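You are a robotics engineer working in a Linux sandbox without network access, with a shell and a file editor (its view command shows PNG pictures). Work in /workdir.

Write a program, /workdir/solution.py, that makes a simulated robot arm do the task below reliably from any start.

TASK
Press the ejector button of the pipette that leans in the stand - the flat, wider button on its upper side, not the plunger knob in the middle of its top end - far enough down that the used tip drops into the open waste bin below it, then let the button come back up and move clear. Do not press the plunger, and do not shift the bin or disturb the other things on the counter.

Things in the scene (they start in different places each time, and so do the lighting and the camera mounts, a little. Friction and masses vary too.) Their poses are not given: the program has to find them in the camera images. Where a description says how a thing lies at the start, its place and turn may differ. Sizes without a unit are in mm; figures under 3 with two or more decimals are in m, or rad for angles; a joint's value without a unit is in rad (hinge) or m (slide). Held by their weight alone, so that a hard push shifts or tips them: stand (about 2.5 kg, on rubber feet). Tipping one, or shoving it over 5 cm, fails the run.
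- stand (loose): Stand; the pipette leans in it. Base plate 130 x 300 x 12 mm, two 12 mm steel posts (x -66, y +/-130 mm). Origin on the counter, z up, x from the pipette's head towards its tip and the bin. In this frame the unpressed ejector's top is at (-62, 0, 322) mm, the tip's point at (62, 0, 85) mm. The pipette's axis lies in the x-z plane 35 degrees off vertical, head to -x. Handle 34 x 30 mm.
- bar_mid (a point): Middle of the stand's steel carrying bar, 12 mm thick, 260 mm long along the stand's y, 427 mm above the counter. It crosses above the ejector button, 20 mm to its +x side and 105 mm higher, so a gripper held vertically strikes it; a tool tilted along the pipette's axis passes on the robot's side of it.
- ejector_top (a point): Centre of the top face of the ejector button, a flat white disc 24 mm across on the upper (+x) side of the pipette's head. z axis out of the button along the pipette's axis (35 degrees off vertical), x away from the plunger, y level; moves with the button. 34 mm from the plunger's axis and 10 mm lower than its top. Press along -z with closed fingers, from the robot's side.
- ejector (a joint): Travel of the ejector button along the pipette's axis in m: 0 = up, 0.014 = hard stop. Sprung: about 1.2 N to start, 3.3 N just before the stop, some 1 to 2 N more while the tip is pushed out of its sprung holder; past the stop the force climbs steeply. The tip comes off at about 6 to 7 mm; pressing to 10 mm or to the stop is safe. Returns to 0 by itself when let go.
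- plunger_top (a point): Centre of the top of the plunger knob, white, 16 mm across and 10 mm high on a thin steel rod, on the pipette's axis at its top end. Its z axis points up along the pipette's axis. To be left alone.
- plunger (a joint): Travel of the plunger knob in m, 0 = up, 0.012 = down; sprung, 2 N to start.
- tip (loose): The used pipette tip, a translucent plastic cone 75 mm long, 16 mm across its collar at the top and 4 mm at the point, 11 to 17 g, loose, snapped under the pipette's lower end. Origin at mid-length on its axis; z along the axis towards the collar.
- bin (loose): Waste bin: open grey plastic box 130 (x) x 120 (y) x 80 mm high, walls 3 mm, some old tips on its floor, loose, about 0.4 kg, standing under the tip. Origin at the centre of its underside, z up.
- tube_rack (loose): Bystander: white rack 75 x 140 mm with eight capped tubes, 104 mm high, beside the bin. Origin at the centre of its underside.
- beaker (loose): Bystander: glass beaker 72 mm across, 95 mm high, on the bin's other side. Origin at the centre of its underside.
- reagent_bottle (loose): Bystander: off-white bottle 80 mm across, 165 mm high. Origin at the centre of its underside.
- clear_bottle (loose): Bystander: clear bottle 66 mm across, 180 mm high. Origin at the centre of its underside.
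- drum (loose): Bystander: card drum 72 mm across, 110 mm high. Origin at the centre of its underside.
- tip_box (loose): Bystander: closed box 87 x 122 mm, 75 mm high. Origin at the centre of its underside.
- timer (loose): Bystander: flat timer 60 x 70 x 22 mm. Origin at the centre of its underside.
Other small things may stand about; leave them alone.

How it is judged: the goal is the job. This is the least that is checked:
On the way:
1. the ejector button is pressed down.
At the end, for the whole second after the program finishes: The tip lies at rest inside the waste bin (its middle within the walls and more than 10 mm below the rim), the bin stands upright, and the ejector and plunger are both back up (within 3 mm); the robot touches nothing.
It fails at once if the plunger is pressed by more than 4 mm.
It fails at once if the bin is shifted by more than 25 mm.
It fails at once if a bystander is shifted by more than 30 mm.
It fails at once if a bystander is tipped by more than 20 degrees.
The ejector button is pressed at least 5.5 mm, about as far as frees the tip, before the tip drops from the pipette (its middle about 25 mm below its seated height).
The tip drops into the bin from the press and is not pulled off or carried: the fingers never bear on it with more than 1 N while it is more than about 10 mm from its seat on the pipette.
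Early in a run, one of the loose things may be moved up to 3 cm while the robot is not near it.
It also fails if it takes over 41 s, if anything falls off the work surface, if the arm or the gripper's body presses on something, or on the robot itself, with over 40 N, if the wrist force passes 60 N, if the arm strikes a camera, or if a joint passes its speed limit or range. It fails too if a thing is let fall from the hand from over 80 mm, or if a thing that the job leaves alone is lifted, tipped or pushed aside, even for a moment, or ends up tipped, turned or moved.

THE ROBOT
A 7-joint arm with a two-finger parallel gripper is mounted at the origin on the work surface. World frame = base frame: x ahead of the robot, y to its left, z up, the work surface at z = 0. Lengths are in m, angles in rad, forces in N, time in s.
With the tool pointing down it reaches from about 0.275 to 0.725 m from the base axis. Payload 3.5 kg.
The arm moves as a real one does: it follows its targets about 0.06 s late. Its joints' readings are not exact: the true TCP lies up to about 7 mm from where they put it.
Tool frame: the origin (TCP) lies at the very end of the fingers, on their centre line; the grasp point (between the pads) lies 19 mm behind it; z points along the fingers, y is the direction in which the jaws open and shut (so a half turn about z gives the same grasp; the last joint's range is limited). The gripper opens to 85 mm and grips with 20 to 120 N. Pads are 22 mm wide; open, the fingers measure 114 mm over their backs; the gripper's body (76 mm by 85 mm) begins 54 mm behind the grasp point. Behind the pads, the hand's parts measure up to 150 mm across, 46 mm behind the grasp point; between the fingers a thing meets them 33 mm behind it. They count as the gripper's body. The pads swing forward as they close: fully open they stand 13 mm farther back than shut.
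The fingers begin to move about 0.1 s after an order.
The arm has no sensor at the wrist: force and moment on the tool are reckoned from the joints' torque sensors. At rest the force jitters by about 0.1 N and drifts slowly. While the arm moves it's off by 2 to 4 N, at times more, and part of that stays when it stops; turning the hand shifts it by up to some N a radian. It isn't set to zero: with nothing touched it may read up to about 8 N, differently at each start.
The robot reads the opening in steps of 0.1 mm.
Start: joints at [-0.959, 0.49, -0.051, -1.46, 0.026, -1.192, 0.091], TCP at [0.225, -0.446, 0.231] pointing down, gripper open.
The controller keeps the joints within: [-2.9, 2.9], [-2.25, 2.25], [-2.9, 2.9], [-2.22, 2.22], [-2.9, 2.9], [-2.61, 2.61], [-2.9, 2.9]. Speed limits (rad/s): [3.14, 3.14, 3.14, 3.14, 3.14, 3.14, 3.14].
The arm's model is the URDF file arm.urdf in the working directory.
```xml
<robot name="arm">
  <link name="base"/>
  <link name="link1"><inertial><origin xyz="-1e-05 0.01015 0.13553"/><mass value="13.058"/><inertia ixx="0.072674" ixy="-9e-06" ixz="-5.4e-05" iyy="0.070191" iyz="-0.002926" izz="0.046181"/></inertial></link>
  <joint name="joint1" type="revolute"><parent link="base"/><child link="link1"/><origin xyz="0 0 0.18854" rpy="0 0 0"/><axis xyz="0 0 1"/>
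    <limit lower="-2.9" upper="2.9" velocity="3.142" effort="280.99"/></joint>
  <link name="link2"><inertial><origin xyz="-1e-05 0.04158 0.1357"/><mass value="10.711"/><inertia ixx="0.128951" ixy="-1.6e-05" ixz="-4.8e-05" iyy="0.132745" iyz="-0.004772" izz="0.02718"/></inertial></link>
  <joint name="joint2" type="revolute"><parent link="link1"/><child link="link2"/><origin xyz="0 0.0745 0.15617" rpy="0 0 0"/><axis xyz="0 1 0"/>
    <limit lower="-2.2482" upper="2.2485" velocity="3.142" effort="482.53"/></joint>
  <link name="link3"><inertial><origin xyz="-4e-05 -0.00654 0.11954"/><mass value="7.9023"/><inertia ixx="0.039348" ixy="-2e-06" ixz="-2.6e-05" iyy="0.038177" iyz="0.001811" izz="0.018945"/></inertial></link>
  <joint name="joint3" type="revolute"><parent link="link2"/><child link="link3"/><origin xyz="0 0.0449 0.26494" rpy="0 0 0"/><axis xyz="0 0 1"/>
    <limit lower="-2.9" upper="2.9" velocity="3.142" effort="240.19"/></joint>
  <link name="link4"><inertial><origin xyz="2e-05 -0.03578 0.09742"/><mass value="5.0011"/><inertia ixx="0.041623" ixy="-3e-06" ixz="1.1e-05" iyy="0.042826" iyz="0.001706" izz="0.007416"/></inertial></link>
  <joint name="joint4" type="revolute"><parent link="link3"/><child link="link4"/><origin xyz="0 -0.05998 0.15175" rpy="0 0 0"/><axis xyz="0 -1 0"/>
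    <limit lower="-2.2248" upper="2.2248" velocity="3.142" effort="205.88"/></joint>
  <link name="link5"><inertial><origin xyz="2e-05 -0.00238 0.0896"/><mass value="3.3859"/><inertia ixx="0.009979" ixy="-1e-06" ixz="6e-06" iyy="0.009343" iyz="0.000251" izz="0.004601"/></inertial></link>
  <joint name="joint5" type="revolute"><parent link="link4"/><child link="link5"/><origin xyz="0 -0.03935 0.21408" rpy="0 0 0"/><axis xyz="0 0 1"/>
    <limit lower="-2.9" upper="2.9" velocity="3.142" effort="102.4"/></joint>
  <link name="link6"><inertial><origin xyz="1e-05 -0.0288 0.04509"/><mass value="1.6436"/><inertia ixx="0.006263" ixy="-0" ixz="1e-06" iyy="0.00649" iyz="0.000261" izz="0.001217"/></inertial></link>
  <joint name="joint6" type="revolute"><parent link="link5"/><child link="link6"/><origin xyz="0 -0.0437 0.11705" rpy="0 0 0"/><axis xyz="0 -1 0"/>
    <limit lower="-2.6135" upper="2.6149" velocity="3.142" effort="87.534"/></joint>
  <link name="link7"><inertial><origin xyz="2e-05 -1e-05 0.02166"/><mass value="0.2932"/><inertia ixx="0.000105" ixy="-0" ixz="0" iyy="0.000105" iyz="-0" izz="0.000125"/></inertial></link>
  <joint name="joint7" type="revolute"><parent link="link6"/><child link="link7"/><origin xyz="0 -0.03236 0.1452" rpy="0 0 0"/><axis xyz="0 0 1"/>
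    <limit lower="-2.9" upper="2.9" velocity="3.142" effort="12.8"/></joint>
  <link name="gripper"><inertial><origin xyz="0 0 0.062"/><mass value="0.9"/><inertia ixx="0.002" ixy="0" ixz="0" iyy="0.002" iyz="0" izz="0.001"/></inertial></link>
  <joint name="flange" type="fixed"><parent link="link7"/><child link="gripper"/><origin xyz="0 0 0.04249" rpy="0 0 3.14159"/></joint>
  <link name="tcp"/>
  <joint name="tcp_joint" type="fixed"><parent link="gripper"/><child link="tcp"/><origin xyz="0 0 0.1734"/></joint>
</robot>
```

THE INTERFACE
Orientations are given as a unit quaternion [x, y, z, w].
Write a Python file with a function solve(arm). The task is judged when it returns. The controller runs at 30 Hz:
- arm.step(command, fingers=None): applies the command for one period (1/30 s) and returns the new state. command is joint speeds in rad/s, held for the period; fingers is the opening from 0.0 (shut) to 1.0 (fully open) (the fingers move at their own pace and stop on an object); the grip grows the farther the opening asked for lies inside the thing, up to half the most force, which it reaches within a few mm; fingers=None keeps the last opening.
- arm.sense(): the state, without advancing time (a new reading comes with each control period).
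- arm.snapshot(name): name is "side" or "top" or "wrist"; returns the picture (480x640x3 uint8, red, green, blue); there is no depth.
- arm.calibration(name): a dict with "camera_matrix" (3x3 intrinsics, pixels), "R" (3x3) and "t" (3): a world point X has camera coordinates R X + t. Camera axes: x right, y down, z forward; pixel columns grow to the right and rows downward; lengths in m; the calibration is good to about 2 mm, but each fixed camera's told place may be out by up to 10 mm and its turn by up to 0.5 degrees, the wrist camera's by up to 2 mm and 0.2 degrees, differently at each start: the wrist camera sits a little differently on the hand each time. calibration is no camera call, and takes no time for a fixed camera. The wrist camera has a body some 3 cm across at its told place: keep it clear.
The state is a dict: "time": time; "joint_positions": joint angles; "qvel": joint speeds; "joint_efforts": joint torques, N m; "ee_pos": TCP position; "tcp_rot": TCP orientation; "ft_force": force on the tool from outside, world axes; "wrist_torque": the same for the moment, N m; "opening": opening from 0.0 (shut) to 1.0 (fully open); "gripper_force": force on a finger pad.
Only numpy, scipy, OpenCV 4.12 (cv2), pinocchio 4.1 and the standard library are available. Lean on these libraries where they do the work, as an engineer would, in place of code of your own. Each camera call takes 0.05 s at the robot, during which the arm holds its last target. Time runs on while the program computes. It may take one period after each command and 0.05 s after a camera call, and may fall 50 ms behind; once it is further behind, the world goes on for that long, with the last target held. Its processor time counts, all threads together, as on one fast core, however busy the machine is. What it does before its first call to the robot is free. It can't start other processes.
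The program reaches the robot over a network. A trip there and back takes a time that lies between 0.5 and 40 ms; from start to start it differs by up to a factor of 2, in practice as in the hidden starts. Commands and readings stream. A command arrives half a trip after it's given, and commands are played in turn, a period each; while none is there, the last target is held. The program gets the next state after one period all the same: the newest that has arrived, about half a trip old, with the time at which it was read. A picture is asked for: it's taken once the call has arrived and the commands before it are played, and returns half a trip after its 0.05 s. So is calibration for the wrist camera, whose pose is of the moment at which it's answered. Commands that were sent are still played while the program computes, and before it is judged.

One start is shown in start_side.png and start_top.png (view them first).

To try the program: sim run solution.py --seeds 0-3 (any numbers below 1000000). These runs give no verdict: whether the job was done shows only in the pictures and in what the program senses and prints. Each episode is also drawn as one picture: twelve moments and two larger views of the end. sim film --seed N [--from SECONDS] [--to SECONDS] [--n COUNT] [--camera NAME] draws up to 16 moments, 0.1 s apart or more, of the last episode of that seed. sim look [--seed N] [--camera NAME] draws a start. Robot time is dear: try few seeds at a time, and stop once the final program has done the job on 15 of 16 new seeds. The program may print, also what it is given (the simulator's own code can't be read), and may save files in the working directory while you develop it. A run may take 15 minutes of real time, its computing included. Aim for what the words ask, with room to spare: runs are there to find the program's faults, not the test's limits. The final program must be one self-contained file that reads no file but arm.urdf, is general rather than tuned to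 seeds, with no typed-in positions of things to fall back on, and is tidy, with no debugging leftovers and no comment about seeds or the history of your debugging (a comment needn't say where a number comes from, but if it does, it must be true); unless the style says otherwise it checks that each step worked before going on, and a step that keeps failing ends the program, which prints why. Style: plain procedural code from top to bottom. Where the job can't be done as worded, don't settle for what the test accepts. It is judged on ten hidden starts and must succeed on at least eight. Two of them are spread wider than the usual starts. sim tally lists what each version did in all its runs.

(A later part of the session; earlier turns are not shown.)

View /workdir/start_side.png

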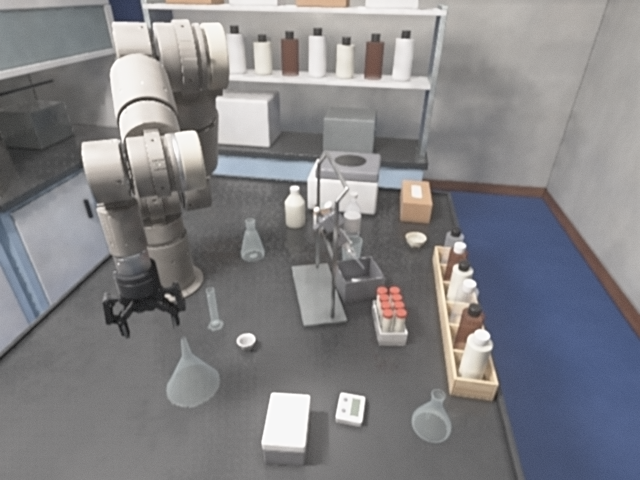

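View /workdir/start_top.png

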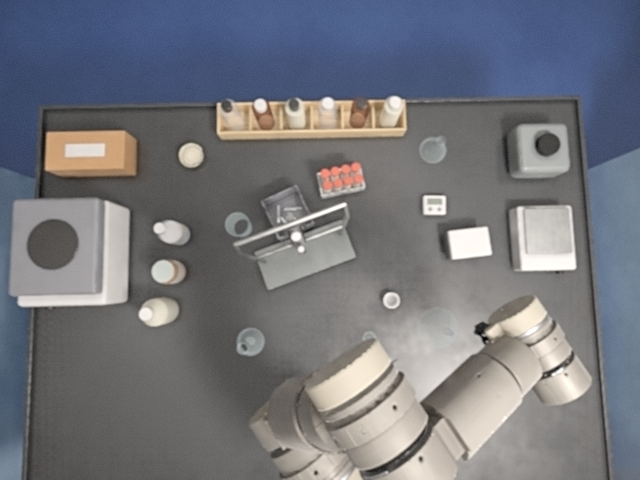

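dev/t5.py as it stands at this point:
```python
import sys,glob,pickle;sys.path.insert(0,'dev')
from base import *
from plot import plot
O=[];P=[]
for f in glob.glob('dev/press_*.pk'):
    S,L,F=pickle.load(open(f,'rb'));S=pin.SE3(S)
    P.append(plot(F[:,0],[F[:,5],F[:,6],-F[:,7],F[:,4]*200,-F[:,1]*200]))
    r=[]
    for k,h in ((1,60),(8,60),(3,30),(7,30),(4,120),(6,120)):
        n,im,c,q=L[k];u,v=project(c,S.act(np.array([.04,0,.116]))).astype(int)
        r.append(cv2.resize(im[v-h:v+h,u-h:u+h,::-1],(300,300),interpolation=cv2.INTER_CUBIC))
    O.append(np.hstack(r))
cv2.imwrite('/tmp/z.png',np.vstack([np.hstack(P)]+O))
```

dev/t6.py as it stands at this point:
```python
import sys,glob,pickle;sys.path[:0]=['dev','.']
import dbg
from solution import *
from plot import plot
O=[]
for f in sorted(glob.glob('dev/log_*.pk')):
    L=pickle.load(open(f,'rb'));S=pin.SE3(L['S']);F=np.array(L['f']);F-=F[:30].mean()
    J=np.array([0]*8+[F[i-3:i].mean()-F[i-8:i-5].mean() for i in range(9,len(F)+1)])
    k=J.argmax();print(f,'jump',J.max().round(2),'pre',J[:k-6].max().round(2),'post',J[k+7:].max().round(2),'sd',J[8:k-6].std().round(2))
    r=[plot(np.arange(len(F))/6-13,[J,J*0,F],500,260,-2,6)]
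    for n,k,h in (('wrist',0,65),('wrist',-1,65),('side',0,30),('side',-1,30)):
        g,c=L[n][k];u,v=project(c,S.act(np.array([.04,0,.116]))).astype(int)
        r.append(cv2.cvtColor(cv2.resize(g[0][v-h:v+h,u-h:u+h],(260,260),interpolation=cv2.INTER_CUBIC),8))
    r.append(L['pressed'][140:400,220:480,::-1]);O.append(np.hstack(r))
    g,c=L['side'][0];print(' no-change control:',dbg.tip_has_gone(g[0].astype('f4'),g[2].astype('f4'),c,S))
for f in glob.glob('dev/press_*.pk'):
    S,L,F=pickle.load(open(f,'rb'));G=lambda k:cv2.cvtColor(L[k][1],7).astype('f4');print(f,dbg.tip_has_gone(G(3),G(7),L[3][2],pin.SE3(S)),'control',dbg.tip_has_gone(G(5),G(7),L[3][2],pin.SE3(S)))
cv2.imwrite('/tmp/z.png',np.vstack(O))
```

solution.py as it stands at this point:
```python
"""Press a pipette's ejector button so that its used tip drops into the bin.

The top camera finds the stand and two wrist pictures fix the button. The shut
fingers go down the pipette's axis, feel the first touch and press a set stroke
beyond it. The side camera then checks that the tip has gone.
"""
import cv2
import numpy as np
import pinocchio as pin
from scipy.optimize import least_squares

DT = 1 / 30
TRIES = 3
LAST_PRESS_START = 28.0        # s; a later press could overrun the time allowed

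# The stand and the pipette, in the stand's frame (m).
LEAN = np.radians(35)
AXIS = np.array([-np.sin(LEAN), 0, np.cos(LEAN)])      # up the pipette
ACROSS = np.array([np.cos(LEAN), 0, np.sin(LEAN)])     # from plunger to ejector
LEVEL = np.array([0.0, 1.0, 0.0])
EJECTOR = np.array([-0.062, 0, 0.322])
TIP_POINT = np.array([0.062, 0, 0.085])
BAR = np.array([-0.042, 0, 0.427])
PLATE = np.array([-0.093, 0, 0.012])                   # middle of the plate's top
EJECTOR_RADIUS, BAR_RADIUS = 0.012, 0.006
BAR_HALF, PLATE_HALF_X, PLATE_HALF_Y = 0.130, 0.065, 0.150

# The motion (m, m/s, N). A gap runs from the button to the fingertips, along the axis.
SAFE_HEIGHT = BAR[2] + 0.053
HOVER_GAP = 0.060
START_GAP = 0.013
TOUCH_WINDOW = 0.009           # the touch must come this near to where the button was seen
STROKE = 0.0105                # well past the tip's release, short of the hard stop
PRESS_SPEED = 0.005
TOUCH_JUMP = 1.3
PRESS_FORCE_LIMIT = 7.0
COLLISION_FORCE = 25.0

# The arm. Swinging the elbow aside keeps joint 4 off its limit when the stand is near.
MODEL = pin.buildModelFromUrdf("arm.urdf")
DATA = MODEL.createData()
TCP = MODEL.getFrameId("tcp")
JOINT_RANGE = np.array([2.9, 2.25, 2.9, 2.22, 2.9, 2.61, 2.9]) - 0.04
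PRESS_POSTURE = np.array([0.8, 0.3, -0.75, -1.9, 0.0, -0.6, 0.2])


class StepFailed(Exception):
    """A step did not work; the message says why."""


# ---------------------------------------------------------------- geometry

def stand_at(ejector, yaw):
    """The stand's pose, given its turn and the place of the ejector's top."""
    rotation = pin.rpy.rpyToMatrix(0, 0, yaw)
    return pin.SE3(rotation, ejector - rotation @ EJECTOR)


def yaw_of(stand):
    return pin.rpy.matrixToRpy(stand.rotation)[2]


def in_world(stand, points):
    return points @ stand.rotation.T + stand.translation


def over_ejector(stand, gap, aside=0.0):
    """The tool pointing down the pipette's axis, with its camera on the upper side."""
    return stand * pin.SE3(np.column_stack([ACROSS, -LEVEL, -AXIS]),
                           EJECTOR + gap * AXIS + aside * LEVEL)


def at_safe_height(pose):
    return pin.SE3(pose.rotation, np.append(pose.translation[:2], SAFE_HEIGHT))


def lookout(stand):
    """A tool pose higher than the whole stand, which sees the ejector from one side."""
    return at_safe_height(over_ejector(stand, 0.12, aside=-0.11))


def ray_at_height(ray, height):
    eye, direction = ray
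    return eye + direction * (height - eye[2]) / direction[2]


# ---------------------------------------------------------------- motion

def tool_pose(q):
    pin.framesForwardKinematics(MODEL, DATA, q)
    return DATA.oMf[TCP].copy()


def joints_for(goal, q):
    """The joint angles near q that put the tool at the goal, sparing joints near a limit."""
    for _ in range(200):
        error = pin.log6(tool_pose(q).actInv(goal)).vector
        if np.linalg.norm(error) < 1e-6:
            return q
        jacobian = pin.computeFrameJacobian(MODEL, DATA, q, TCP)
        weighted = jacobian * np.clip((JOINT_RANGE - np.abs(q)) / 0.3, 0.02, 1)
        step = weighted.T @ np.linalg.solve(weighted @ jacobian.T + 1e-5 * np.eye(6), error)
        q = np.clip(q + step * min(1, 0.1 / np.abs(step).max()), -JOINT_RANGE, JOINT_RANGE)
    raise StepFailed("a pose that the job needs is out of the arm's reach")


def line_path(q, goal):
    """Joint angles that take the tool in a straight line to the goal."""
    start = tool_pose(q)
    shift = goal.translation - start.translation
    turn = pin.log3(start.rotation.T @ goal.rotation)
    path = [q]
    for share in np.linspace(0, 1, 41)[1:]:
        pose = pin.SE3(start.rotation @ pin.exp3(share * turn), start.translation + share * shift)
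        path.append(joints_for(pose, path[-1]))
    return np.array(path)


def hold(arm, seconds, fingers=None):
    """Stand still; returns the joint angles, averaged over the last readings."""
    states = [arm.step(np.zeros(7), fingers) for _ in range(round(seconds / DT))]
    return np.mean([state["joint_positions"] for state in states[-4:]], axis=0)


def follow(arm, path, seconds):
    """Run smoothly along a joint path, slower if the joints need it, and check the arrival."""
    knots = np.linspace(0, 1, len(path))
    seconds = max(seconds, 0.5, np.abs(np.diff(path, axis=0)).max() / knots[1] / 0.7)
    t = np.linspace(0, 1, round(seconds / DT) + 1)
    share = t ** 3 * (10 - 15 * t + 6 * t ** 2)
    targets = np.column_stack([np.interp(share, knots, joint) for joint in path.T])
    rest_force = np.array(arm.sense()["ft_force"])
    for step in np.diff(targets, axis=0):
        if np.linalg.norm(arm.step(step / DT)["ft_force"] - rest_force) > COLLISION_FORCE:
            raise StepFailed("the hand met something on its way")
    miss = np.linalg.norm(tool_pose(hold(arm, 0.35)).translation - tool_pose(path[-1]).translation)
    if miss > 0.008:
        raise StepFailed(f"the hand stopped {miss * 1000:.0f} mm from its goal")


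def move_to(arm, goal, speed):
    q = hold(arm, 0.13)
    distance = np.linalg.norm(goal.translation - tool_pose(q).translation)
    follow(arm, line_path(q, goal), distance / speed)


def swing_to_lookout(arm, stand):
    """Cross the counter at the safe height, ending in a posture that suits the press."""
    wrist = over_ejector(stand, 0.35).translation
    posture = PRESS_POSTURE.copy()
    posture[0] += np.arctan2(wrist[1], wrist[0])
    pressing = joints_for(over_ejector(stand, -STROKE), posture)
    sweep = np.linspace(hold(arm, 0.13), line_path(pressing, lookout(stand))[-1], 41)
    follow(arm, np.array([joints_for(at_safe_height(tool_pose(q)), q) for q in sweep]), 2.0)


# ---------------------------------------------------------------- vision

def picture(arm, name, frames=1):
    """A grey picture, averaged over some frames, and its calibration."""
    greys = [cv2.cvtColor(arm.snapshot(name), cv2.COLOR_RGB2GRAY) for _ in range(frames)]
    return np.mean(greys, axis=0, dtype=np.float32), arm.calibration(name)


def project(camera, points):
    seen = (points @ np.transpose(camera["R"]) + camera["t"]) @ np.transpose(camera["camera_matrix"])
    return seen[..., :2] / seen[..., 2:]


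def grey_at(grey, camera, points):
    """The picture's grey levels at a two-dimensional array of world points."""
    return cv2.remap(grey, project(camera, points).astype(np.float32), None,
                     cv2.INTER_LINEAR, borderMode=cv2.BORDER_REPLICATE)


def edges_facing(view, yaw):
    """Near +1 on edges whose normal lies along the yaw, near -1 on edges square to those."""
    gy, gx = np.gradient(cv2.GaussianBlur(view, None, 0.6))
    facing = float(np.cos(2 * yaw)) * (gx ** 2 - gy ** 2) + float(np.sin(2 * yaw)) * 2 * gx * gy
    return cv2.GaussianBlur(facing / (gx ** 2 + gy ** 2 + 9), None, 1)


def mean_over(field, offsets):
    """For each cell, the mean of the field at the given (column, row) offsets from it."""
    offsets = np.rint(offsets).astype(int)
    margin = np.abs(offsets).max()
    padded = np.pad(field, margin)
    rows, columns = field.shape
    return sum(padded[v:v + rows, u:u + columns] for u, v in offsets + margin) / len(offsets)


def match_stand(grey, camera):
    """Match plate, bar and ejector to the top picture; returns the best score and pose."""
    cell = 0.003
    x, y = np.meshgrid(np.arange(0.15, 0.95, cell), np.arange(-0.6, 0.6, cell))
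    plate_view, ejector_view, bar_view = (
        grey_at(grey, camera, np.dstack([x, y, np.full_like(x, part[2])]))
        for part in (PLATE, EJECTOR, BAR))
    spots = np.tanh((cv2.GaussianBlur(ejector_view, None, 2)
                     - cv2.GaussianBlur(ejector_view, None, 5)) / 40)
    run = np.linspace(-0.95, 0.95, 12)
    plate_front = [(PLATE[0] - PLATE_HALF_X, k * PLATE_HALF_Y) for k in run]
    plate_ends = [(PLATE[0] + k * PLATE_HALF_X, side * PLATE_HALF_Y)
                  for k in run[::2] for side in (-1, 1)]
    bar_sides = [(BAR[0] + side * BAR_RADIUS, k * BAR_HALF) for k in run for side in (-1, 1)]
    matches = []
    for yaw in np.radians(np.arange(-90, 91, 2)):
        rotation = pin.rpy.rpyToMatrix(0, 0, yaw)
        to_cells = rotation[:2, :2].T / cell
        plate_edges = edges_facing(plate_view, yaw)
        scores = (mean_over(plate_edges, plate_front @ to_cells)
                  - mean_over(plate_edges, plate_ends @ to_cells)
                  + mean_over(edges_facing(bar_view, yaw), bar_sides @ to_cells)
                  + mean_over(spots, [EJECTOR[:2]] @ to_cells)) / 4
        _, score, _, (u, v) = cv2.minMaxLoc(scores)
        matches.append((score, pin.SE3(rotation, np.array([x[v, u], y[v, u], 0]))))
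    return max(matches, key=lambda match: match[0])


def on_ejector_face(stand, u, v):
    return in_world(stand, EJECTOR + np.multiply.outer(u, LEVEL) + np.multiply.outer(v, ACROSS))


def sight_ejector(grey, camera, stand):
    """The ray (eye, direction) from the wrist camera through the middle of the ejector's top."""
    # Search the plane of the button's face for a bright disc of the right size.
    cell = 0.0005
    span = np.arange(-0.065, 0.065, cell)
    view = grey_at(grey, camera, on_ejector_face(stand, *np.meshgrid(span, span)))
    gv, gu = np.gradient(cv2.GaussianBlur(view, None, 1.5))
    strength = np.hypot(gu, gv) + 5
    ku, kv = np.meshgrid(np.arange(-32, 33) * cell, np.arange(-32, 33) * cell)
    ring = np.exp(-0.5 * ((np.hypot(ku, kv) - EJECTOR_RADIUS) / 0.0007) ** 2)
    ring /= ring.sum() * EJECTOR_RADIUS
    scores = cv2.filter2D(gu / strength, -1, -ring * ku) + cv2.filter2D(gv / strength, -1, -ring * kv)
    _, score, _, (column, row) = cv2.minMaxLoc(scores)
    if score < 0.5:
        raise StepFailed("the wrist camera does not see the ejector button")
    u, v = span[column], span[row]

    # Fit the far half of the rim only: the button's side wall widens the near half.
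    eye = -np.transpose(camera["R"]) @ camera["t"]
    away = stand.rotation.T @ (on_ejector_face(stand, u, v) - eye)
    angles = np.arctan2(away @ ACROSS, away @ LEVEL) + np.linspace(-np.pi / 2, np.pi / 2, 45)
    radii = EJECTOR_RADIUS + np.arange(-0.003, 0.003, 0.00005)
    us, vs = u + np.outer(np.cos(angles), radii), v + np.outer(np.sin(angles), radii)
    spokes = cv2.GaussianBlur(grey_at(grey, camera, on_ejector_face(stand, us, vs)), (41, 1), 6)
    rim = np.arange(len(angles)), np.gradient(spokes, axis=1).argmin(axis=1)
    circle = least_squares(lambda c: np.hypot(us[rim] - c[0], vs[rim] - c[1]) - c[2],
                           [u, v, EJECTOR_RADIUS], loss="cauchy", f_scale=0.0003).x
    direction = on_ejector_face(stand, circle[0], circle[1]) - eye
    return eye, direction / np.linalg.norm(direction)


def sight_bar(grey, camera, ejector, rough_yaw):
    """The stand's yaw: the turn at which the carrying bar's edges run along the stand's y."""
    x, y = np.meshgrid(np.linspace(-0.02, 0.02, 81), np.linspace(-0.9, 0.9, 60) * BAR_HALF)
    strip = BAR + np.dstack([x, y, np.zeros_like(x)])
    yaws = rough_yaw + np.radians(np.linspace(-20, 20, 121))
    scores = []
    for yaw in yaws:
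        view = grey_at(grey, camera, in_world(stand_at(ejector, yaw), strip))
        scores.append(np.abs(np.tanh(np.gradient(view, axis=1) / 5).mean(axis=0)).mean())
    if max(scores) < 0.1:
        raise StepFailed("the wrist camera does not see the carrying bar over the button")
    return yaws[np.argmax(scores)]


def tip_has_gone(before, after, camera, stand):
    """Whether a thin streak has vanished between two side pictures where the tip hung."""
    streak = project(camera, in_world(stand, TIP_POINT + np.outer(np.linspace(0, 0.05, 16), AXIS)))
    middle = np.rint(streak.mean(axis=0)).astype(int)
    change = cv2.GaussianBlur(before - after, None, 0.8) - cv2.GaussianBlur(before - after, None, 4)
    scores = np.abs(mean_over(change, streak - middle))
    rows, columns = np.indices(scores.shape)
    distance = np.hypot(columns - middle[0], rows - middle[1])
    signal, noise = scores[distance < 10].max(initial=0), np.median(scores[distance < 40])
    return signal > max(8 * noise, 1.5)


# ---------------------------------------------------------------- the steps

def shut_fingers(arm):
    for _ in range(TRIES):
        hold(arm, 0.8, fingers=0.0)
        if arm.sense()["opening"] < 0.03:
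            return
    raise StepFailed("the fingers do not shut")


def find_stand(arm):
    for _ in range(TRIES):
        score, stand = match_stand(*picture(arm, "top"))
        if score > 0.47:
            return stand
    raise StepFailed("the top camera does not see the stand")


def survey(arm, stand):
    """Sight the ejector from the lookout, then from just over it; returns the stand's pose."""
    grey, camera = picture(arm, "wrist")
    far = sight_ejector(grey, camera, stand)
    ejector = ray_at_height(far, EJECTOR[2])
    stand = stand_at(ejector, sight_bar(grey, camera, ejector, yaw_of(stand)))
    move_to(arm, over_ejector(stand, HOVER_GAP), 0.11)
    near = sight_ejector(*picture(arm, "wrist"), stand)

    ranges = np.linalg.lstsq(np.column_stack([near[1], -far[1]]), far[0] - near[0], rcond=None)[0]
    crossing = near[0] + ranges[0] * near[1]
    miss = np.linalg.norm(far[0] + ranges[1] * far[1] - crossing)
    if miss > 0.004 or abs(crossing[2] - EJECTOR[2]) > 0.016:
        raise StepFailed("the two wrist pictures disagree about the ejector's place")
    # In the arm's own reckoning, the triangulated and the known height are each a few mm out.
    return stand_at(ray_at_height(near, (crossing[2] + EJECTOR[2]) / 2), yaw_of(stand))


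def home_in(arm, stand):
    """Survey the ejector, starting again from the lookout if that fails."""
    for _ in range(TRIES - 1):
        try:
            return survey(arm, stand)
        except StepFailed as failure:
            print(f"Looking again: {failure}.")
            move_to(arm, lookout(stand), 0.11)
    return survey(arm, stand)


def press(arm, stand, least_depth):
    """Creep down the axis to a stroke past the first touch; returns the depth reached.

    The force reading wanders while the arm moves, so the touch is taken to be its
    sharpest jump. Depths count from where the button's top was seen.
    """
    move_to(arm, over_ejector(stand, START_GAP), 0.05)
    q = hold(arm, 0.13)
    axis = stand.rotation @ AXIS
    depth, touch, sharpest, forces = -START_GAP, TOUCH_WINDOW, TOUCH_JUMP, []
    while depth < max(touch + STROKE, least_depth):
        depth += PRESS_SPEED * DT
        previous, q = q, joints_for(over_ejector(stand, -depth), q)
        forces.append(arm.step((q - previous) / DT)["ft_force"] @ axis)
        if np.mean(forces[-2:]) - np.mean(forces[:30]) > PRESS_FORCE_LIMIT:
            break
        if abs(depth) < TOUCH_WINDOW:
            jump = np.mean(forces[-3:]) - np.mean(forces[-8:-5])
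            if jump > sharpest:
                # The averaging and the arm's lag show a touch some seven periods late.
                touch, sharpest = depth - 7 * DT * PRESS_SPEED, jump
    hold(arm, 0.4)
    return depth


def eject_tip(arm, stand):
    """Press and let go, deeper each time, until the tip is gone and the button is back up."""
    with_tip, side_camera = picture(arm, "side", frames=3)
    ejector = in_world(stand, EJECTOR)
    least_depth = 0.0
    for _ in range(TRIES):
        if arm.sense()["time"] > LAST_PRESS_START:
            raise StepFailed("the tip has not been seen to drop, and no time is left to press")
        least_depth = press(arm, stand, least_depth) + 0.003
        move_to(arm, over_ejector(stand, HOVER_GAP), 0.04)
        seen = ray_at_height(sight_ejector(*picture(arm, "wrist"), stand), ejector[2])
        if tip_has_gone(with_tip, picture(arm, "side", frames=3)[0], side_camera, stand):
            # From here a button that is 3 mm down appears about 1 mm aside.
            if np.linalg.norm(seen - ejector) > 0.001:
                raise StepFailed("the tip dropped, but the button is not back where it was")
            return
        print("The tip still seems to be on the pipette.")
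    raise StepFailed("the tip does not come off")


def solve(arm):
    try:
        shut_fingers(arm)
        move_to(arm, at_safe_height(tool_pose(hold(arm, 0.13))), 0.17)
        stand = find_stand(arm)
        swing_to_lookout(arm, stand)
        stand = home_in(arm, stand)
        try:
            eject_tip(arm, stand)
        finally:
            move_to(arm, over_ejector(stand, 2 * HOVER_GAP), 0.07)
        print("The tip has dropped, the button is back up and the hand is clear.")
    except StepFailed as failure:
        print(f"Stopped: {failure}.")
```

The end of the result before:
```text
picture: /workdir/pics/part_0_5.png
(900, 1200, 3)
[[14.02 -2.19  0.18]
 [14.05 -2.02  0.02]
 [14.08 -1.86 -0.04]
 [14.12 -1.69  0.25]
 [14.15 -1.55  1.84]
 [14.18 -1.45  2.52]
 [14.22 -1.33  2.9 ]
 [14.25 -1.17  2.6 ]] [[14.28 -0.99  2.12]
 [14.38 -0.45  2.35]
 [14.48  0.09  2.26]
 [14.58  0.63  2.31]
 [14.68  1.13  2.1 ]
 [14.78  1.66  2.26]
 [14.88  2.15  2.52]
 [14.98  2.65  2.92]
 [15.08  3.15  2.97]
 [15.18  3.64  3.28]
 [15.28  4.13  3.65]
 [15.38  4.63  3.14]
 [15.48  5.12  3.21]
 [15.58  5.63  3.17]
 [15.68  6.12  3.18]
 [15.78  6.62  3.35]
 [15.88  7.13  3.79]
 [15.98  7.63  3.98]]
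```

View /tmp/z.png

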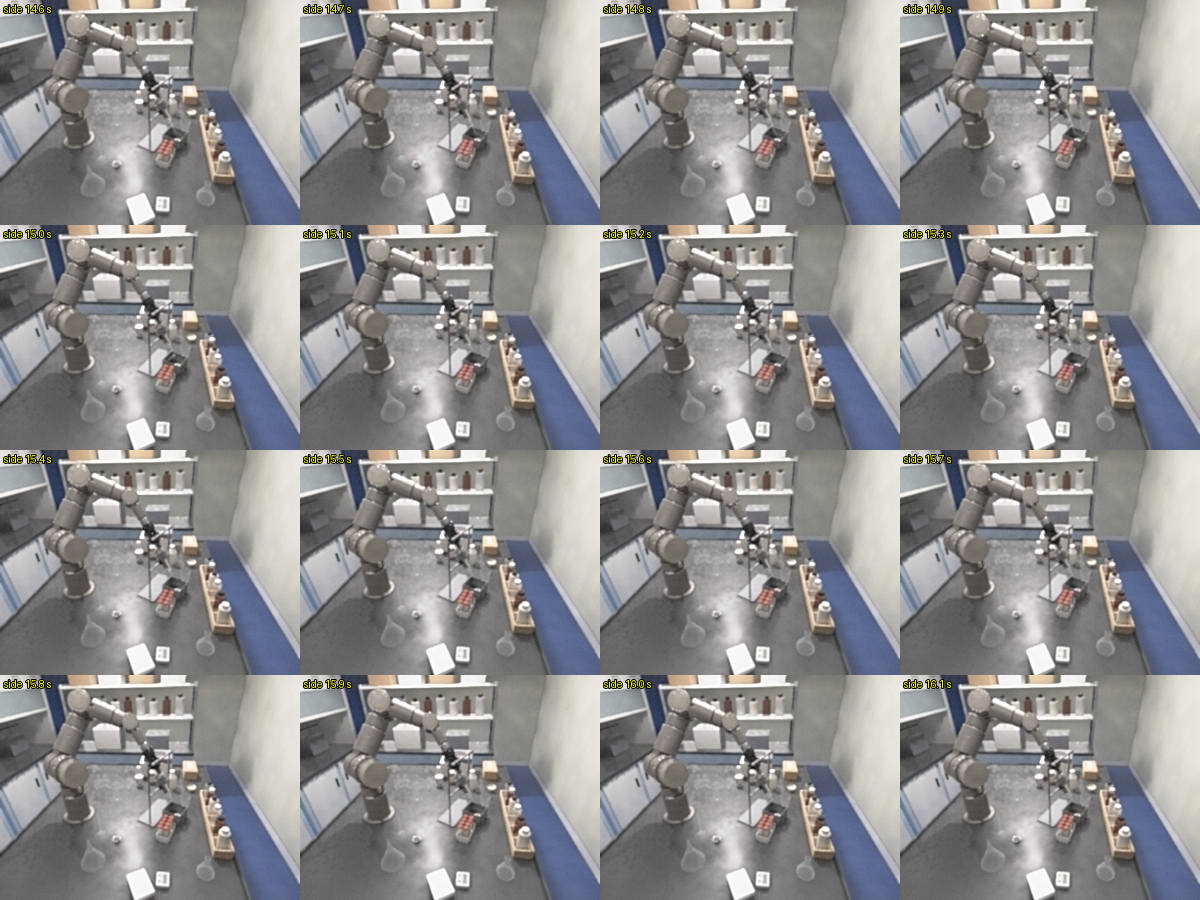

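```bash
cd /workdir; python3 -c "
import cv2,numpy as np
a=cv2.imread('pics/part_0_5.png')
cv2.imwrite('/tmp/z.png',np.vstack([np.hstack([cv2.putText(cv2.resize(a[(k//4)*225+108:(k//4)*225+148,(k%4)*300+153:(k%4)*300+190],None,fx=6,fy=6,interpolation=2),'%.1f'%(14.6+k/10),(150,20),0,.7,(0,0,255),2) for k in range(r,r+8)]) for r in (0,8)]))"
```

View /tmp/z.png

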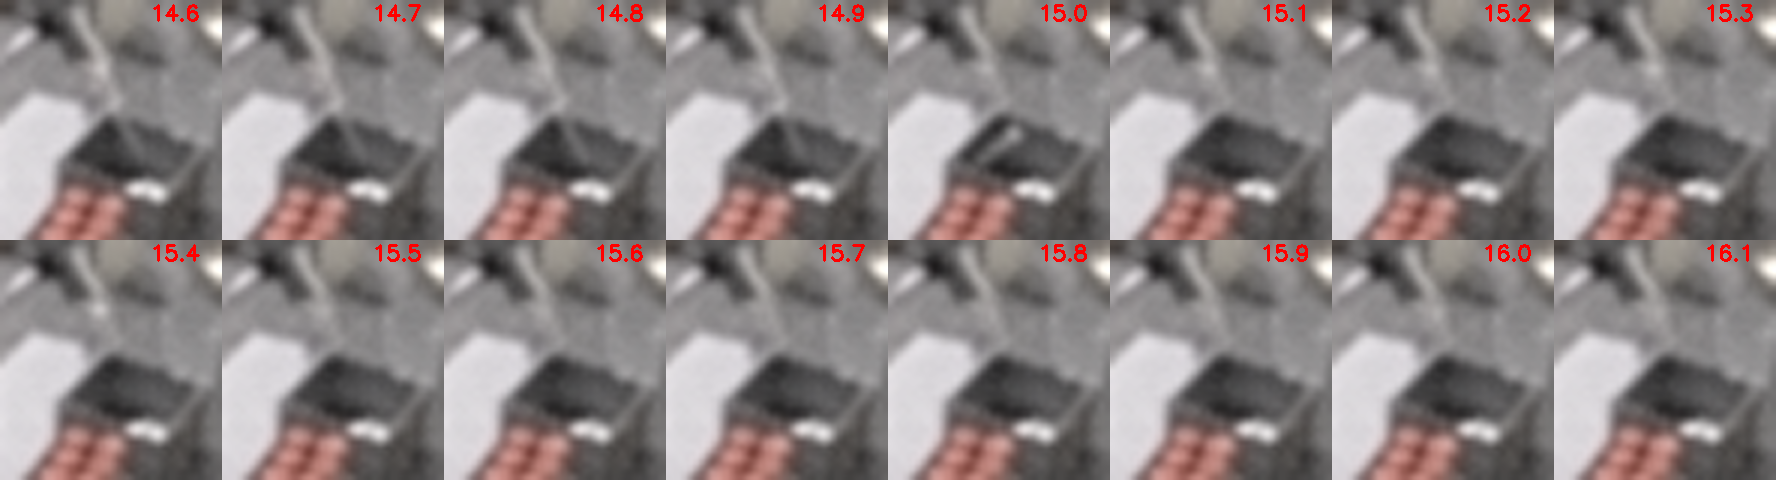

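```bash
cd /workdir; python3 - <<'E'
import glob,pickle,numpy as np
np.set_printoptions(precision=2,suppress=True)
Fs=[np.array(pickle.load(open(f,'rb'))['f']) for f in glob.glob('dev/log_*.pk')]+[-pickle.load(open(f,'rb'))[2][:160,7] for f in glob.glob('dev/press_*.pk')]
for a,g,b in [(3,2,3),(2,2,2),(2,2,3),(2,1,3),(1,2,2),(1,2,3),(2,2,5),(1,1,3)]:
    r=[]
    for F in Fs:
        J=np.array([F[i-a:i].mean()-F[i-a-g-b:i-a-g].mean() for i in range(20,len(F))]);k=J.argmax();r.append((J[k],J[:k-6].max(),J[:k-6].std()))
    r=np.array(r);print(a,g,b,r[:,0],r[:,1],(r[:,0]/r[:,2]).min().round(1))
E
python3 - <<'E'
s=open('/workdir/solution.py').read()
a=s.index("def press(");b=s.index("def eject_tip")
s=s[:a]+'''def touch_ejector(arm, stand):
    """Creep down the axis to the button; returns the last joint target and the touch's gap.

    The force reading wanders while the arm moves, so the touch is told by a sudden jump.
    """
    move_to(arm, over_ejector(stand, START_GAP), 0.05)
    q = hold(arm, 0.13)
    axis = stand.rotation @ AXIS
    forces = []
    for gap in np.arange(START_GAP, -TOUCH_WINDOW, -CREEP_SPEED * DT):
        previous, q = q, joints_for(over_ejector(stand, gap), q)
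        forces.append(arm.step((q - previous) / DT)["ft_force"] @ axis)
        if gap < TOUCH_WINDOW:
            jump = np.mean(forces[-2:]) - np.mean(forces[-7:-4])
            if jump > TOUCH_JUMP + EARLY_TOUCH_DOUBT * max(gap, 0):
                return q, gap + CREEP_SPEED * TOUCH_DELAY
        if forces[-1] - np.mean(forces[:30]) > CREEP_FORCE_LIMIT:
            raise StepFailed("the fingers met something other than the button")
    raise StepFailed("the fingers did not feel the button where it was seen")


def press(arm, stand):
    """Touch the button and push it down in one brisk stroke.

    In a slow stroke the tip slips off before the button is properly down.
    """
    q, touch_gap = touch_ejector(arm, stand)
    bottom = over_ejector(stand, touch_gap - STROKE)
    follow(arm, np.array([q, joints_for(bottom, q)]), STROKE_TIME, tolerance=0.003)


'''+s[b:]
s=s.replace('''STROKE = 0.0105                # well past the tip's release, short of the hard stop
PRESS_SPEED = 0.005
TOUCH_JUMP = 1.3
PRESS_FORCE_LIMIT = 7.0
''','''CREEP_SPEED = 0.005
CREEP_FORCE_LIMIT = 7.0
TOUCH_JUMP = 1.15
EARLY_TOUCH_DOUBT = 90.0       # N/m; the earlier a touch comes, the clearer its jump must be
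TOUCH_DELAY = 0.15             # from the command that makes the touch to its being noticed
STROKE = 0.0115                # well past the tip's release, short of the hard stop
STROKE_TIME = 0.2
''').replace("(m, m/s, N)","(m, s, N)")
s=s.replace("def follow(arm, path, seconds):","def follow(arm, path, seconds, tolerance=0.008):").replace("max(seconds, 0.5, np","max(seconds, np").replace("miss > 0.008","miss > tolerance").replace("goal), distance / speed)","goal), max(distance / speed, 0.5))")
s=s.replace("    least_depth = 0.0\n","").replace("least_depth = press(arm, stand, least_depth) + 0.003","press(arm, stand)").replace("let go, deeper each time, until","let go until")
s=s.replace("max(8 * noise, 1.5)","max(8 * noise, 3.0)")
s=s.replace("feel the first touch and press a set stroke\nbeyond it. The","feel the first touch and make one brisk stroke\nbeyond it. The")
open('/workdir/solution.py','w').write(s)
m=open('/workdir/dev/mk.sh').read().split('\n')
m=[l for l in m if 'hold(arm, 0.4)' not in l]
m.insert(2,r'''s=s.replace("                return q, gap +","                print('touch',round(gap*1000,2),round(jump,2),arm.sense()['time']);LOG['f']=forces;LOG['S']=stand.homogeneous;LOG['t']=arm.sense()['time']\n                return q, gap +").replace("tolerance=0.003)\n","tolerance=0.003)\n    LOG['pressed']=arm.snapshot('wrist')\n")''')
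m='\n'.join(m).replace("    solve0(arm)","""    class W:
        sense=staticmethod(arm.sense);snapshot=staticmethod(arm.snapshot);calibration=staticmethod(arm.calibration)
        def step(self,*a):
            s=arm.step(*a);LOG.setdefault('st',[]).append([s['time'],*s['ee_pos'],*s['ft_force']]);return s
    solve0(W())""")
open('/workdir/dev/mk.sh','w').write(m)
E
mkdir -p dev/old; mv dev/log_* dev/old; bash dev/mk.sh; sim run dev/dbg.py --seeds 14-17
cat > dev/t7.py <<'E'
import sys,glob,pickle;sys.path[:0]=['.']
from solution import *
np.set_printoptions(precision=2,suppress=True,linewidth=200)
for f in sorted(glob.glob('dev/log_*.pk')):
    L=pickle.load(open(f,'rb'));S=pin.SE3(L['S']);A=np.array(L['st']);A=A[(A[:,0]>L['t']-.2)&(A[:,0]<L['t']+.55)];ax=S.rotation@AXIS
    print(f);print(np.array([A[:,0],(S.act(EJECTOR)-A[:,1:4])@ax*1000,(A[:,4:]-A[0,4:])@ax]))
E
python3 dev/t7.py
```

```text
3 2 3 [2.52 2.05 2.2  2.55 3.27 2.62] [0.53 0.53 0.36 0.94 0.6  0.64] 6.7
2 2 2 [2.67 2.11 2.24 2.63 3.5  2.72] [0.62 0.53 0.34 0.76 0.51 0.63] 7.5
2 2 3 [2.59 2.17 2.24 2.7  3.37 2.68] [0.62 0.51 0.39 0.88 0.56 0.66] 7.3
2 1 3 [2.62 2.14 2.18 2.62 3.2  2.64] [0.58 0.51 0.31 0.66 0.45 0.55] 8.4
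1 2 2 [2.77 2.41 2.25 2.84 3.44 2.8 ] [0.67 0.52 0.43 0.78 0.64 0.64] 8.1
1 2 3 [2.68 2.36 2.24 2.91 3.32 2.82] [0.73 0.6  0.42 0.85 0.57 0.65] 8.0
2 2 5 [2.42 2.26 2.38 2.74 3.38 2.64] [0.64 0.55 0.34 1.02 0.62 0.74] 6.8
1 1 3 [2.56 1.97 2.18 2.83 3.15 2.45] [0.76 0.45 0.39 0.68 0.66 0.59] 9.1
seed 14: ran (19.83 s, 0.25 s of it while the program computed)
  peaks (forces smoothed over 0.04 s; joint_speed as a share of its limit): {'wrist_N': 4.97, 'joint_speed': 0.34}
  printed:
    top 0.78 [ 0.558 -0.141  0.   ] 0.21
    disc 0.71 [-3.781  -3.1015 11.5741]
    bar 0.3 -0.3
    disc 0.74 [-0.0761  0.3348 11.5792]
    cross [ 0.4955 -0.1588  0.3223] 0.31
    touch -2.83 1.71 12.7417
    disc 0.74 [ 0.0446  0.0248 11.5757]
    tip 15.214391 0.17665656
    The tip has dropped, the button is back up and the hand is clear.
    log 25153
seed 15: ran (22.4 s, 0.28 s of it while the program computed)
  peaks (forces smoothed over 0.04 s; joint_speed as a share of its limit): {'wrist_N': 4.05, 'joint_speed': 0.4}
  printed:
    top 0.72 [0.492 0.177 0.   ] -0.24
    disc 0.68 [ 2.9717 -7.4777 11.7695]
    bar 0.3 0.3
    disc 0.74 [-0.4031  0.3518 11.7346]
    cross [0.4251 0.195  0.3232] 0.33
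    touch -1.33 2.02 15.3417
    disc 0.73 [-0.0843 -0.0194 11.7139]
    tip 30.225142 0.16081055
    The tip has dropped, the button is back up and the hand is clear.
    log 40752
seed 16: ran (20.33 s, 0.28 s of it while the program computed)
  peaks (forces smoothed over 0.04 s; joint_speed as a share of its limit): {'wrist_N': 4.01, 'joint_speed': 0.37}
  printed:
    top 0.75 [ 0.564 -0.138  0.   ] -0.17
    disc 0.74 [13.9516 -2.3664 11.6642]
    bar 0.28 0.7
    disc 0.76 [-0.1189  0.3088 11.5395]
    cross [ 0.5032 -0.1137  0.3224] 0.29
    touch -3.67 2.07 13.0417
    disc 0.76 [-0.2077 -0.0266 11.5331]
    tip 36.888573 0.20307407
    The tip has dropped, the button is back up and the hand is clear.
    log 3881
seed 17: ran (20.3 s, 0.26 s of it while the program computed)
  peaks (forces smoothed over 0.04 s; joint_speed as a share of its limit): {'wrist_N': 4.63, 'joint_speed': 0.37}
  printed:
    top 0.8 [ 0.537 -0.144  0.   ] -0.17
    disc 0.73 [-6.5625  9.965  11.5004]
    bar 0.27 0.3
    disc 0.77 [-0.63    0.0034 11.6874]
    cross [ 0.4843 -0.1402  0.3238] 0.08
    touch -3.17 1.96 12.825
    disc 0.76 [ 0.0061  0.0413 11.6152]
    tip 24.257269 0.19807258
    The tip has dropped, the button is back up and the hand is clear.
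    log 3119
seed 14 drawn, picture: /workdir/pics/film_13_14.png
seed 15 drawn, picture: /workdir/pics/film_13_15.png
seed 16 drawn, picture: /workdir/pics/film_13_16.png
seed 17 drawn, picture: /workdir/pics/film_13_17.png
4 run
dev/log_03119.pk
[[12.66 12.69 12.72 12.76 12.79 12.82 12.86 12.89 12.93 12.96 12.99 13.03 13.06 13.09 13.12 13.16 13.19 13.22 13.26 13.29 13.32 13.36]
 [ 1.91  2.07  2.24  2.39  2.53  2.65  2.8   3.03  3.65  5.39  8.5  12.11 14.66 15.65 15.55 15.24 15.22 15.15 14.9  14.66 14.54 14.41]
 [ 0.   -0.23 -0.17 -0.05  1.79  1.92  1.6   2.41  3.68  4.55  1.99  0.58  0.69  0.98  1.82  2.55  2.04  1.79  1.94  1.86  1.46  1.34]]
dev/log_03881.pk
[[12.88 12.91 12.94 12.97 13.01 13.04 13.07 13.11 13.14 13.18 13.21 13.24 13.28 13.31 13.34 13.38 13.41 13.44 13.47 13.51 13.54 13.57]
 [ 2.4   2.56  2.72  2.89  3.01  3.12  3.28  3.51  4.12  5.88  8.98 12.54 15.08 16.1  15.99 15.69 15.65 15.6  15.35 15.11 15.01 14.9 ]
 [ 0.    0.06  0.03 -0.04  1.99  2.11  2.2   2.61  3.7   5.    3.01  0.89  0.84  1.43  2.24  2.71  2.1   1.57  2.08  1.96  1.7   1.72]]
dev/log_25153.pk
[[12.57 12.61 12.64 12.68 12.71 12.74 12.78 12.81 12.84 12.88 12.91 12.94 12.97 13.01 13.04 13.07 13.11 13.14 13.18 13.21 13.24 13.28]
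 [ 1.58  1.73  1.92  2.07  2.24  2.33  2.43  2.63  3.24  4.95  8.01 11.63 14.3  15.31 15.18 14.84 14.88 15.   14.88 14.64 14.49 14.4 ]
 [ 0.   -0.    0.17  0.38  1.11  2.46  2.9   3.64  5.03  5.52  4.12  3.    2.03  2.57  3.44  3.6   3.3   2.98  3.1   3.13  3.02  2.9 ]]
dev/log_40752.pk
[[15.18 15.21 15.24 15.28 15.31 15.34 15.38 15.41 15.44 15.47 15.51 15.54 15.57 15.61 15.64 15.68 15.71 15.74 15.78 15.81 15.84 15.88]
 [ 0.19  0.35  0.52  0.69  0.85  0.95  1.09  1.33  2.1   4.14  7.31 10.58 12.62 13.22 13.05 12.98 13.06 13.08 12.97 12.83 12.76 12.72]
 [ 0.   -0.15  0.04 -0.11  1.47  2.46  2.96  3.41  4.02  3.78  3.27  2.44  1.76  2.34  3.27  2.83  2.41  2.27  2.35  2.34  2.26  2.22]]
```

```bash
cd /workdir; sed -i 's/^STROKE = 0.0115/STROKE = 0.0105/; s/forces\[-7:-4\]/forces[-6:-3]/; s/^TOUCH_JUMP = 1.15/TOUCH_JUMP = 1.1/' solution.py
sed -i "s/,'post',J\[k+7:\].max().round(2)//; /no-change/d" dev/t6.py; python3 dev/t6.py | grep log_
cat > dev/t8.py <<'E'
import sys;sys.path.insert(0,'.')
import solution as M
from solution import *
np.set_printoptions(precision=2,suppress=True,linewidth=160)
class A:
    def __init__(s): s.q=np.array([-0.959, 0.49, -0.051, -1.46, 0.026, -1.192, 0.091]);s.t=0;s.v=0
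    def sense(s): return dict(joint_positions=s.q,ft_force=np.zeros(3),time=s.t)
    def step(s,v,f=None): s.q=s.q+v*DT;s.t+=DT;s.v=max(s.v,abs(v).max());return s.sense()
rng=np.random.default_rng(1);R=[]
for i in range(600):
    p=np.array([rng.uniform(.44,.71),rng.uniform(-.27,.27),rng.uniform(-.95,.6)]);S=pin.SE3(pin.rpy.rpyToMatrix(0,0,p[2]),np.r_[p[:2],0]);a=A();st=0
    try:
        move_to(a,at_safe_height(tool_pose(a.q)),.17);swing_to_lookout(a,S);st=1
        d=rng.normal(size=2);S.translation[:2]+=d*.03/np.linalg.norm(d)
        move_to(a,over_ejector(S,.06),.11);move_to(a,over_ejector(S,-.004),.05);st=2;t=a.t
        follow(a,np.array([a.q,joints_for(over_ejector(S,-.014),a.q)]),.2);R.append([a.t,a.t-t-1/3,a.v,*p,*a.q])
        st=3;move_to(a,over_ejector(S,.12),.07)
    except StepFailed as e: print(p,st,e)
R=np.array(R);print(R.min(0),R.max(0),R[np.argsort(-R[:,0])[:10]],R[np.argsort(-R[:,1])[:4]],sep='\n')
E
python3 dev/t8.py
```

View /tmp/z.png

```text
dev/log_03119.pk jump 1.41 pre 1.19 sd 0.32
dev/log_03881.pk jump 1.51 pre 0.82 sd 0.38
dev/log_25153.pk jump 1.18 pre 0.48 sd 0.25
dev/log_40752.pk jump 1.28 pre 0.48 sd 0.25
[ 0.7   0.27 -0.88] 3 a pose that the job needs is out of the arm's reach
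[0.46 0.01 0.22] 1 a pose that the job needs is out of the arm's reach
[ 0.71 -0.24  0.46] 0 a pose that the job needs is out of the arm's reach
[ 8.57  0.2   0.85  0.44 -0.27 -0.95 -0.96 -0.16 -1.51 -2.18 -0.38 -2.13 -1.58]
[15.63  0.5   1.32  0.71  0.27  0.6   2.1   1.54  0.19  0.76  0.68 -0.4   1.74]
[[15.63  0.2   1.22  0.47  0.07  0.25  1.09  0.11 -0.77 -2.    0.05 -0.45  0.05]
 [14.9   0.2   1.15  0.7   0.27 -0.88  0.45  1.54 -1.07  0.76  0.57 -2.13  1.74]
 [12.83  0.2   1.31  0.55 -0.16 -0.39  0.42  0.32 -0.63 -1.82  0.1  -0.46  0.18]
 [12.67  0.2   1.31  0.54  0.2   0.23  1.06  0.36 -0.64 -1.79  0.1  -0.47  0.22]
 [12.1   0.2   1.28  0.45  0.07  0.02  1.94  0.51 -1.38 -2.09  0.29 -0.45  0.46]
 [12.1   0.2   1.29  0.44  0.08  0.17  2.1   0.46 -1.51 -2.14  0.36 -0.44  0.27]
 [12.07  0.2   1.28  0.45  0.02 -0.24  1.58  0.52 -1.19 -1.99  0.12 -0.48  0.7 ]
 [12.    0.2   1.27  0.46  0.04 -0.35  1.68  0.68 -1.23 -1.92  0.23 -0.59  0.83]
 [11.97  0.2   1.26  0.46  0.23  0.01  1.64  0.59 -1.   -1.81  0.11 -0.54  0.74]
 [11.97  0.2   1.27  0.47  0.03 -0.3   1.56  0.61 -1.16 -1.92  0.18 -0.54  0.76]]
[[10.3   0.5   1.32  0.45 -0.07  0.09  1.28 -0.05 -1.18 -2.07 -0.08 -0.48  0.05]
 [11.63  0.33  1.3   0.45 -0.21 -0.39  0.67  0.08 -0.91 -2.06 -0.09 -0.43  0.25]
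 [ 8.97  0.2   1.19  0.44 -0.12  0.45 -0.58  0.16 -0.17 -1.75  0.68 -1.09 -1.48]
 [ 8.9   0.2   1.07  0.57 -0.05  0.34 -0.12  0.19 -0.1  -1.74  0.5  -0.74 -0.85]]
```

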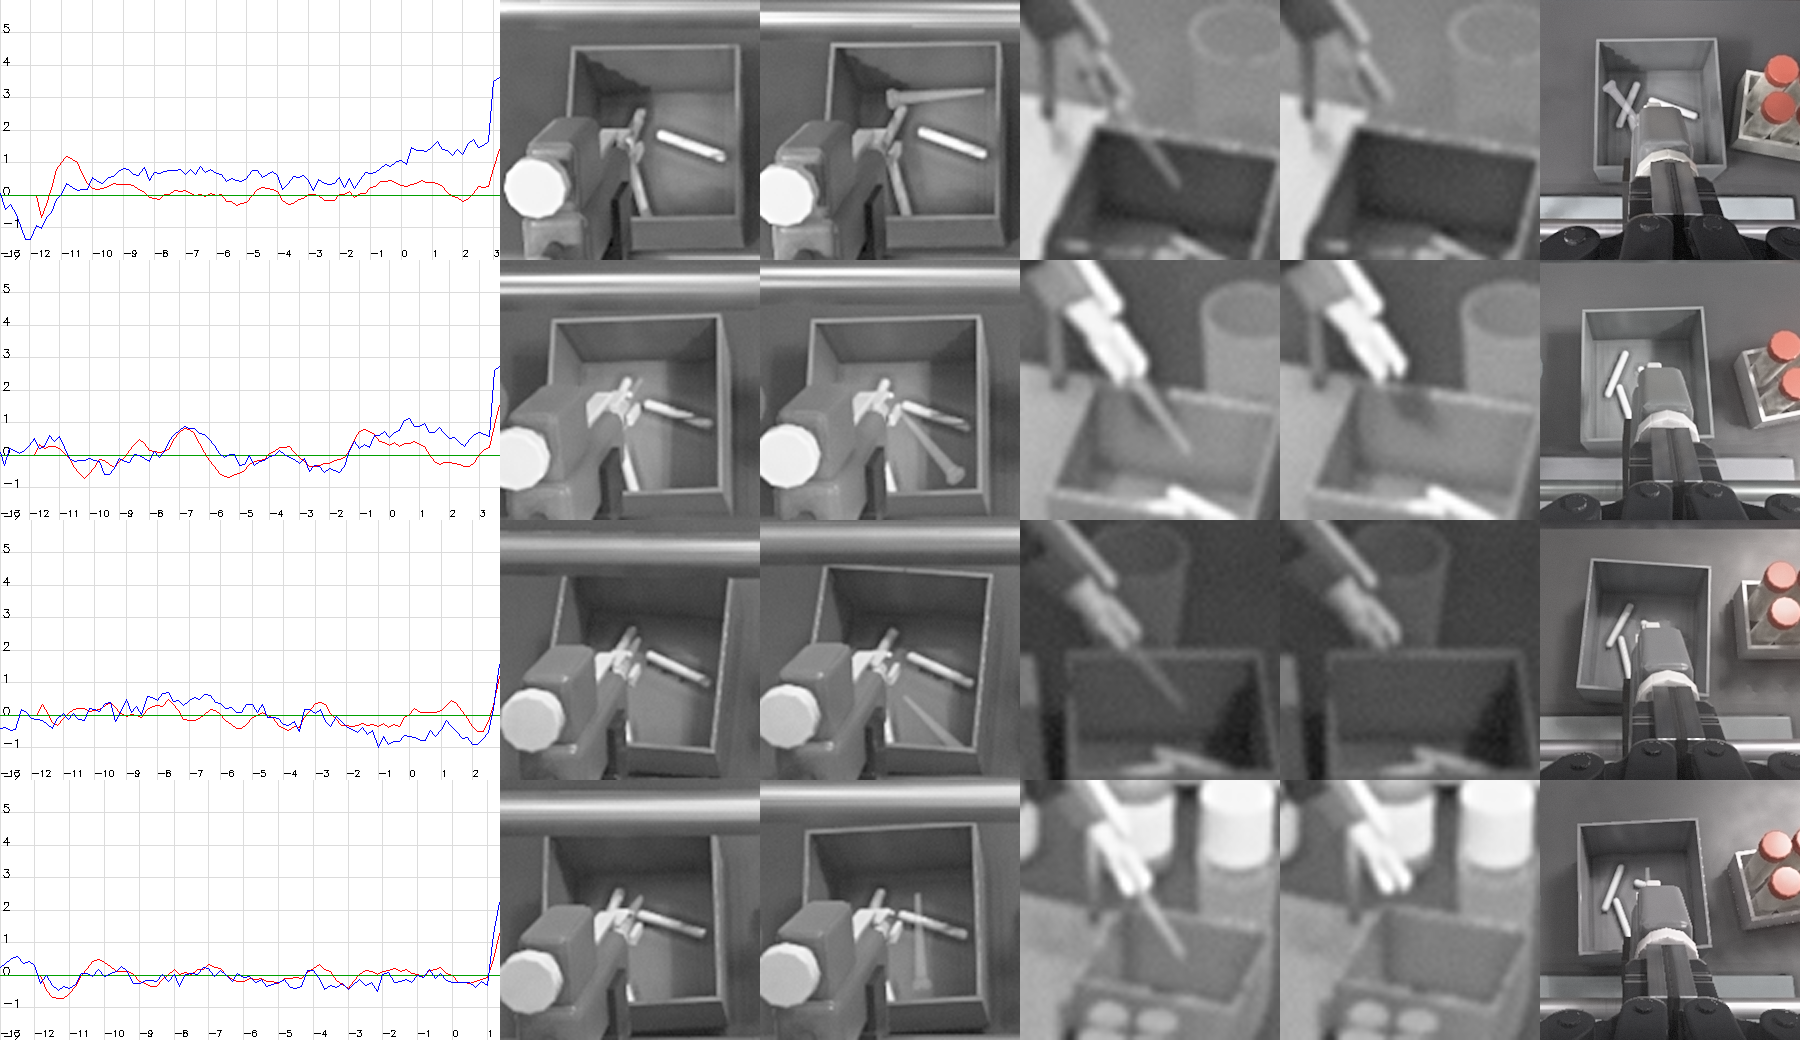

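```bash
cd /workdir; cat > dev/t9.py <<'E'
s=open('dev/t8.py').read()
s=s.replace("rng=np","""f0=M.follow
def f(a,path,*k,**kw):
    d=np.abs(np.diff(path,axis=0)).max(1);j=d.argmax()
    if d.max()>4*np.median(d) and d.max()>.04: print('kink',p,st,j,path[j],path[j+1])
    f0(a,path,*k,**kw)
M.follow=f
rng=np""").replace("R=np.array(R);print","R=np.array(R);(lambda *a,**k:0)")
exec(s)
E
python3 dev/t9.py
```

```text
kink [0.47 0.07 0.25] 1 27 [ 1.56 -0.03 -1.01 -2.06 -0.38 -0.54  0.56] [ 1.56  0.02 -1.05 -2.04 -0.26 -0.51  0.45]
kink [0.47 0.07 0.25] 3 8 [ 1.47  0.04 -1.   -2.03 -0.2  -0.5   0.37] [ 1.66  0.03 -1.12 -2.04 -0.28 -0.51  0.49]
kink [ 0.45 -0.21 -0.39] 3 3 [ 0.92  0.08 -1.08 -2.07 -0.17 -0.45  0.39] [ 1.02  0.1  -1.16 -2.07 -0.16 -0.45  0.41]
kink [ 0.7   0.27 -0.88] 1 0 [ 0.52  1.3  -1.63  0.46  1.12 -1.92  1.69] [ 0.53  1.31 -1.58  0.45  1.07 -1.93  1.69]
[ 0.7   0.27 -0.88] 3 a pose that the job needs is out of the arm's reach
kink [ 0.48 -0.11 -0.21] 3 6 [ 1.11  0.09 -1.06 -2.04 -0.18 -0.47  0.42] [ 1.2   0.1  -1.13 -2.04 -0.18 -0.48  0.44]
kink [ 0.55 -0.16 -0.39] 1 17 [ 1.1   0.04 -1.11 -1.72 -0.24 -0.84  0.49] [ 1.03  0.04 -1.05 -1.73 -0.24 -0.83  0.48]
kink [ 0.45 -0.07  0.09] 3 2 [ 1.07 -0.02 -1.07 -2.02  0.07 -0.52 -0.15] [ 0.85 -0.06 -0.9  -2.02  0.08 -0.56 -0.22]
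[0.46 0.01 0.22] 1 a pose that the job needs is out of the arm's reach
[ 0.71 -0.24  0.46] 0 a pose that the job needs is out of the arm's reach
```

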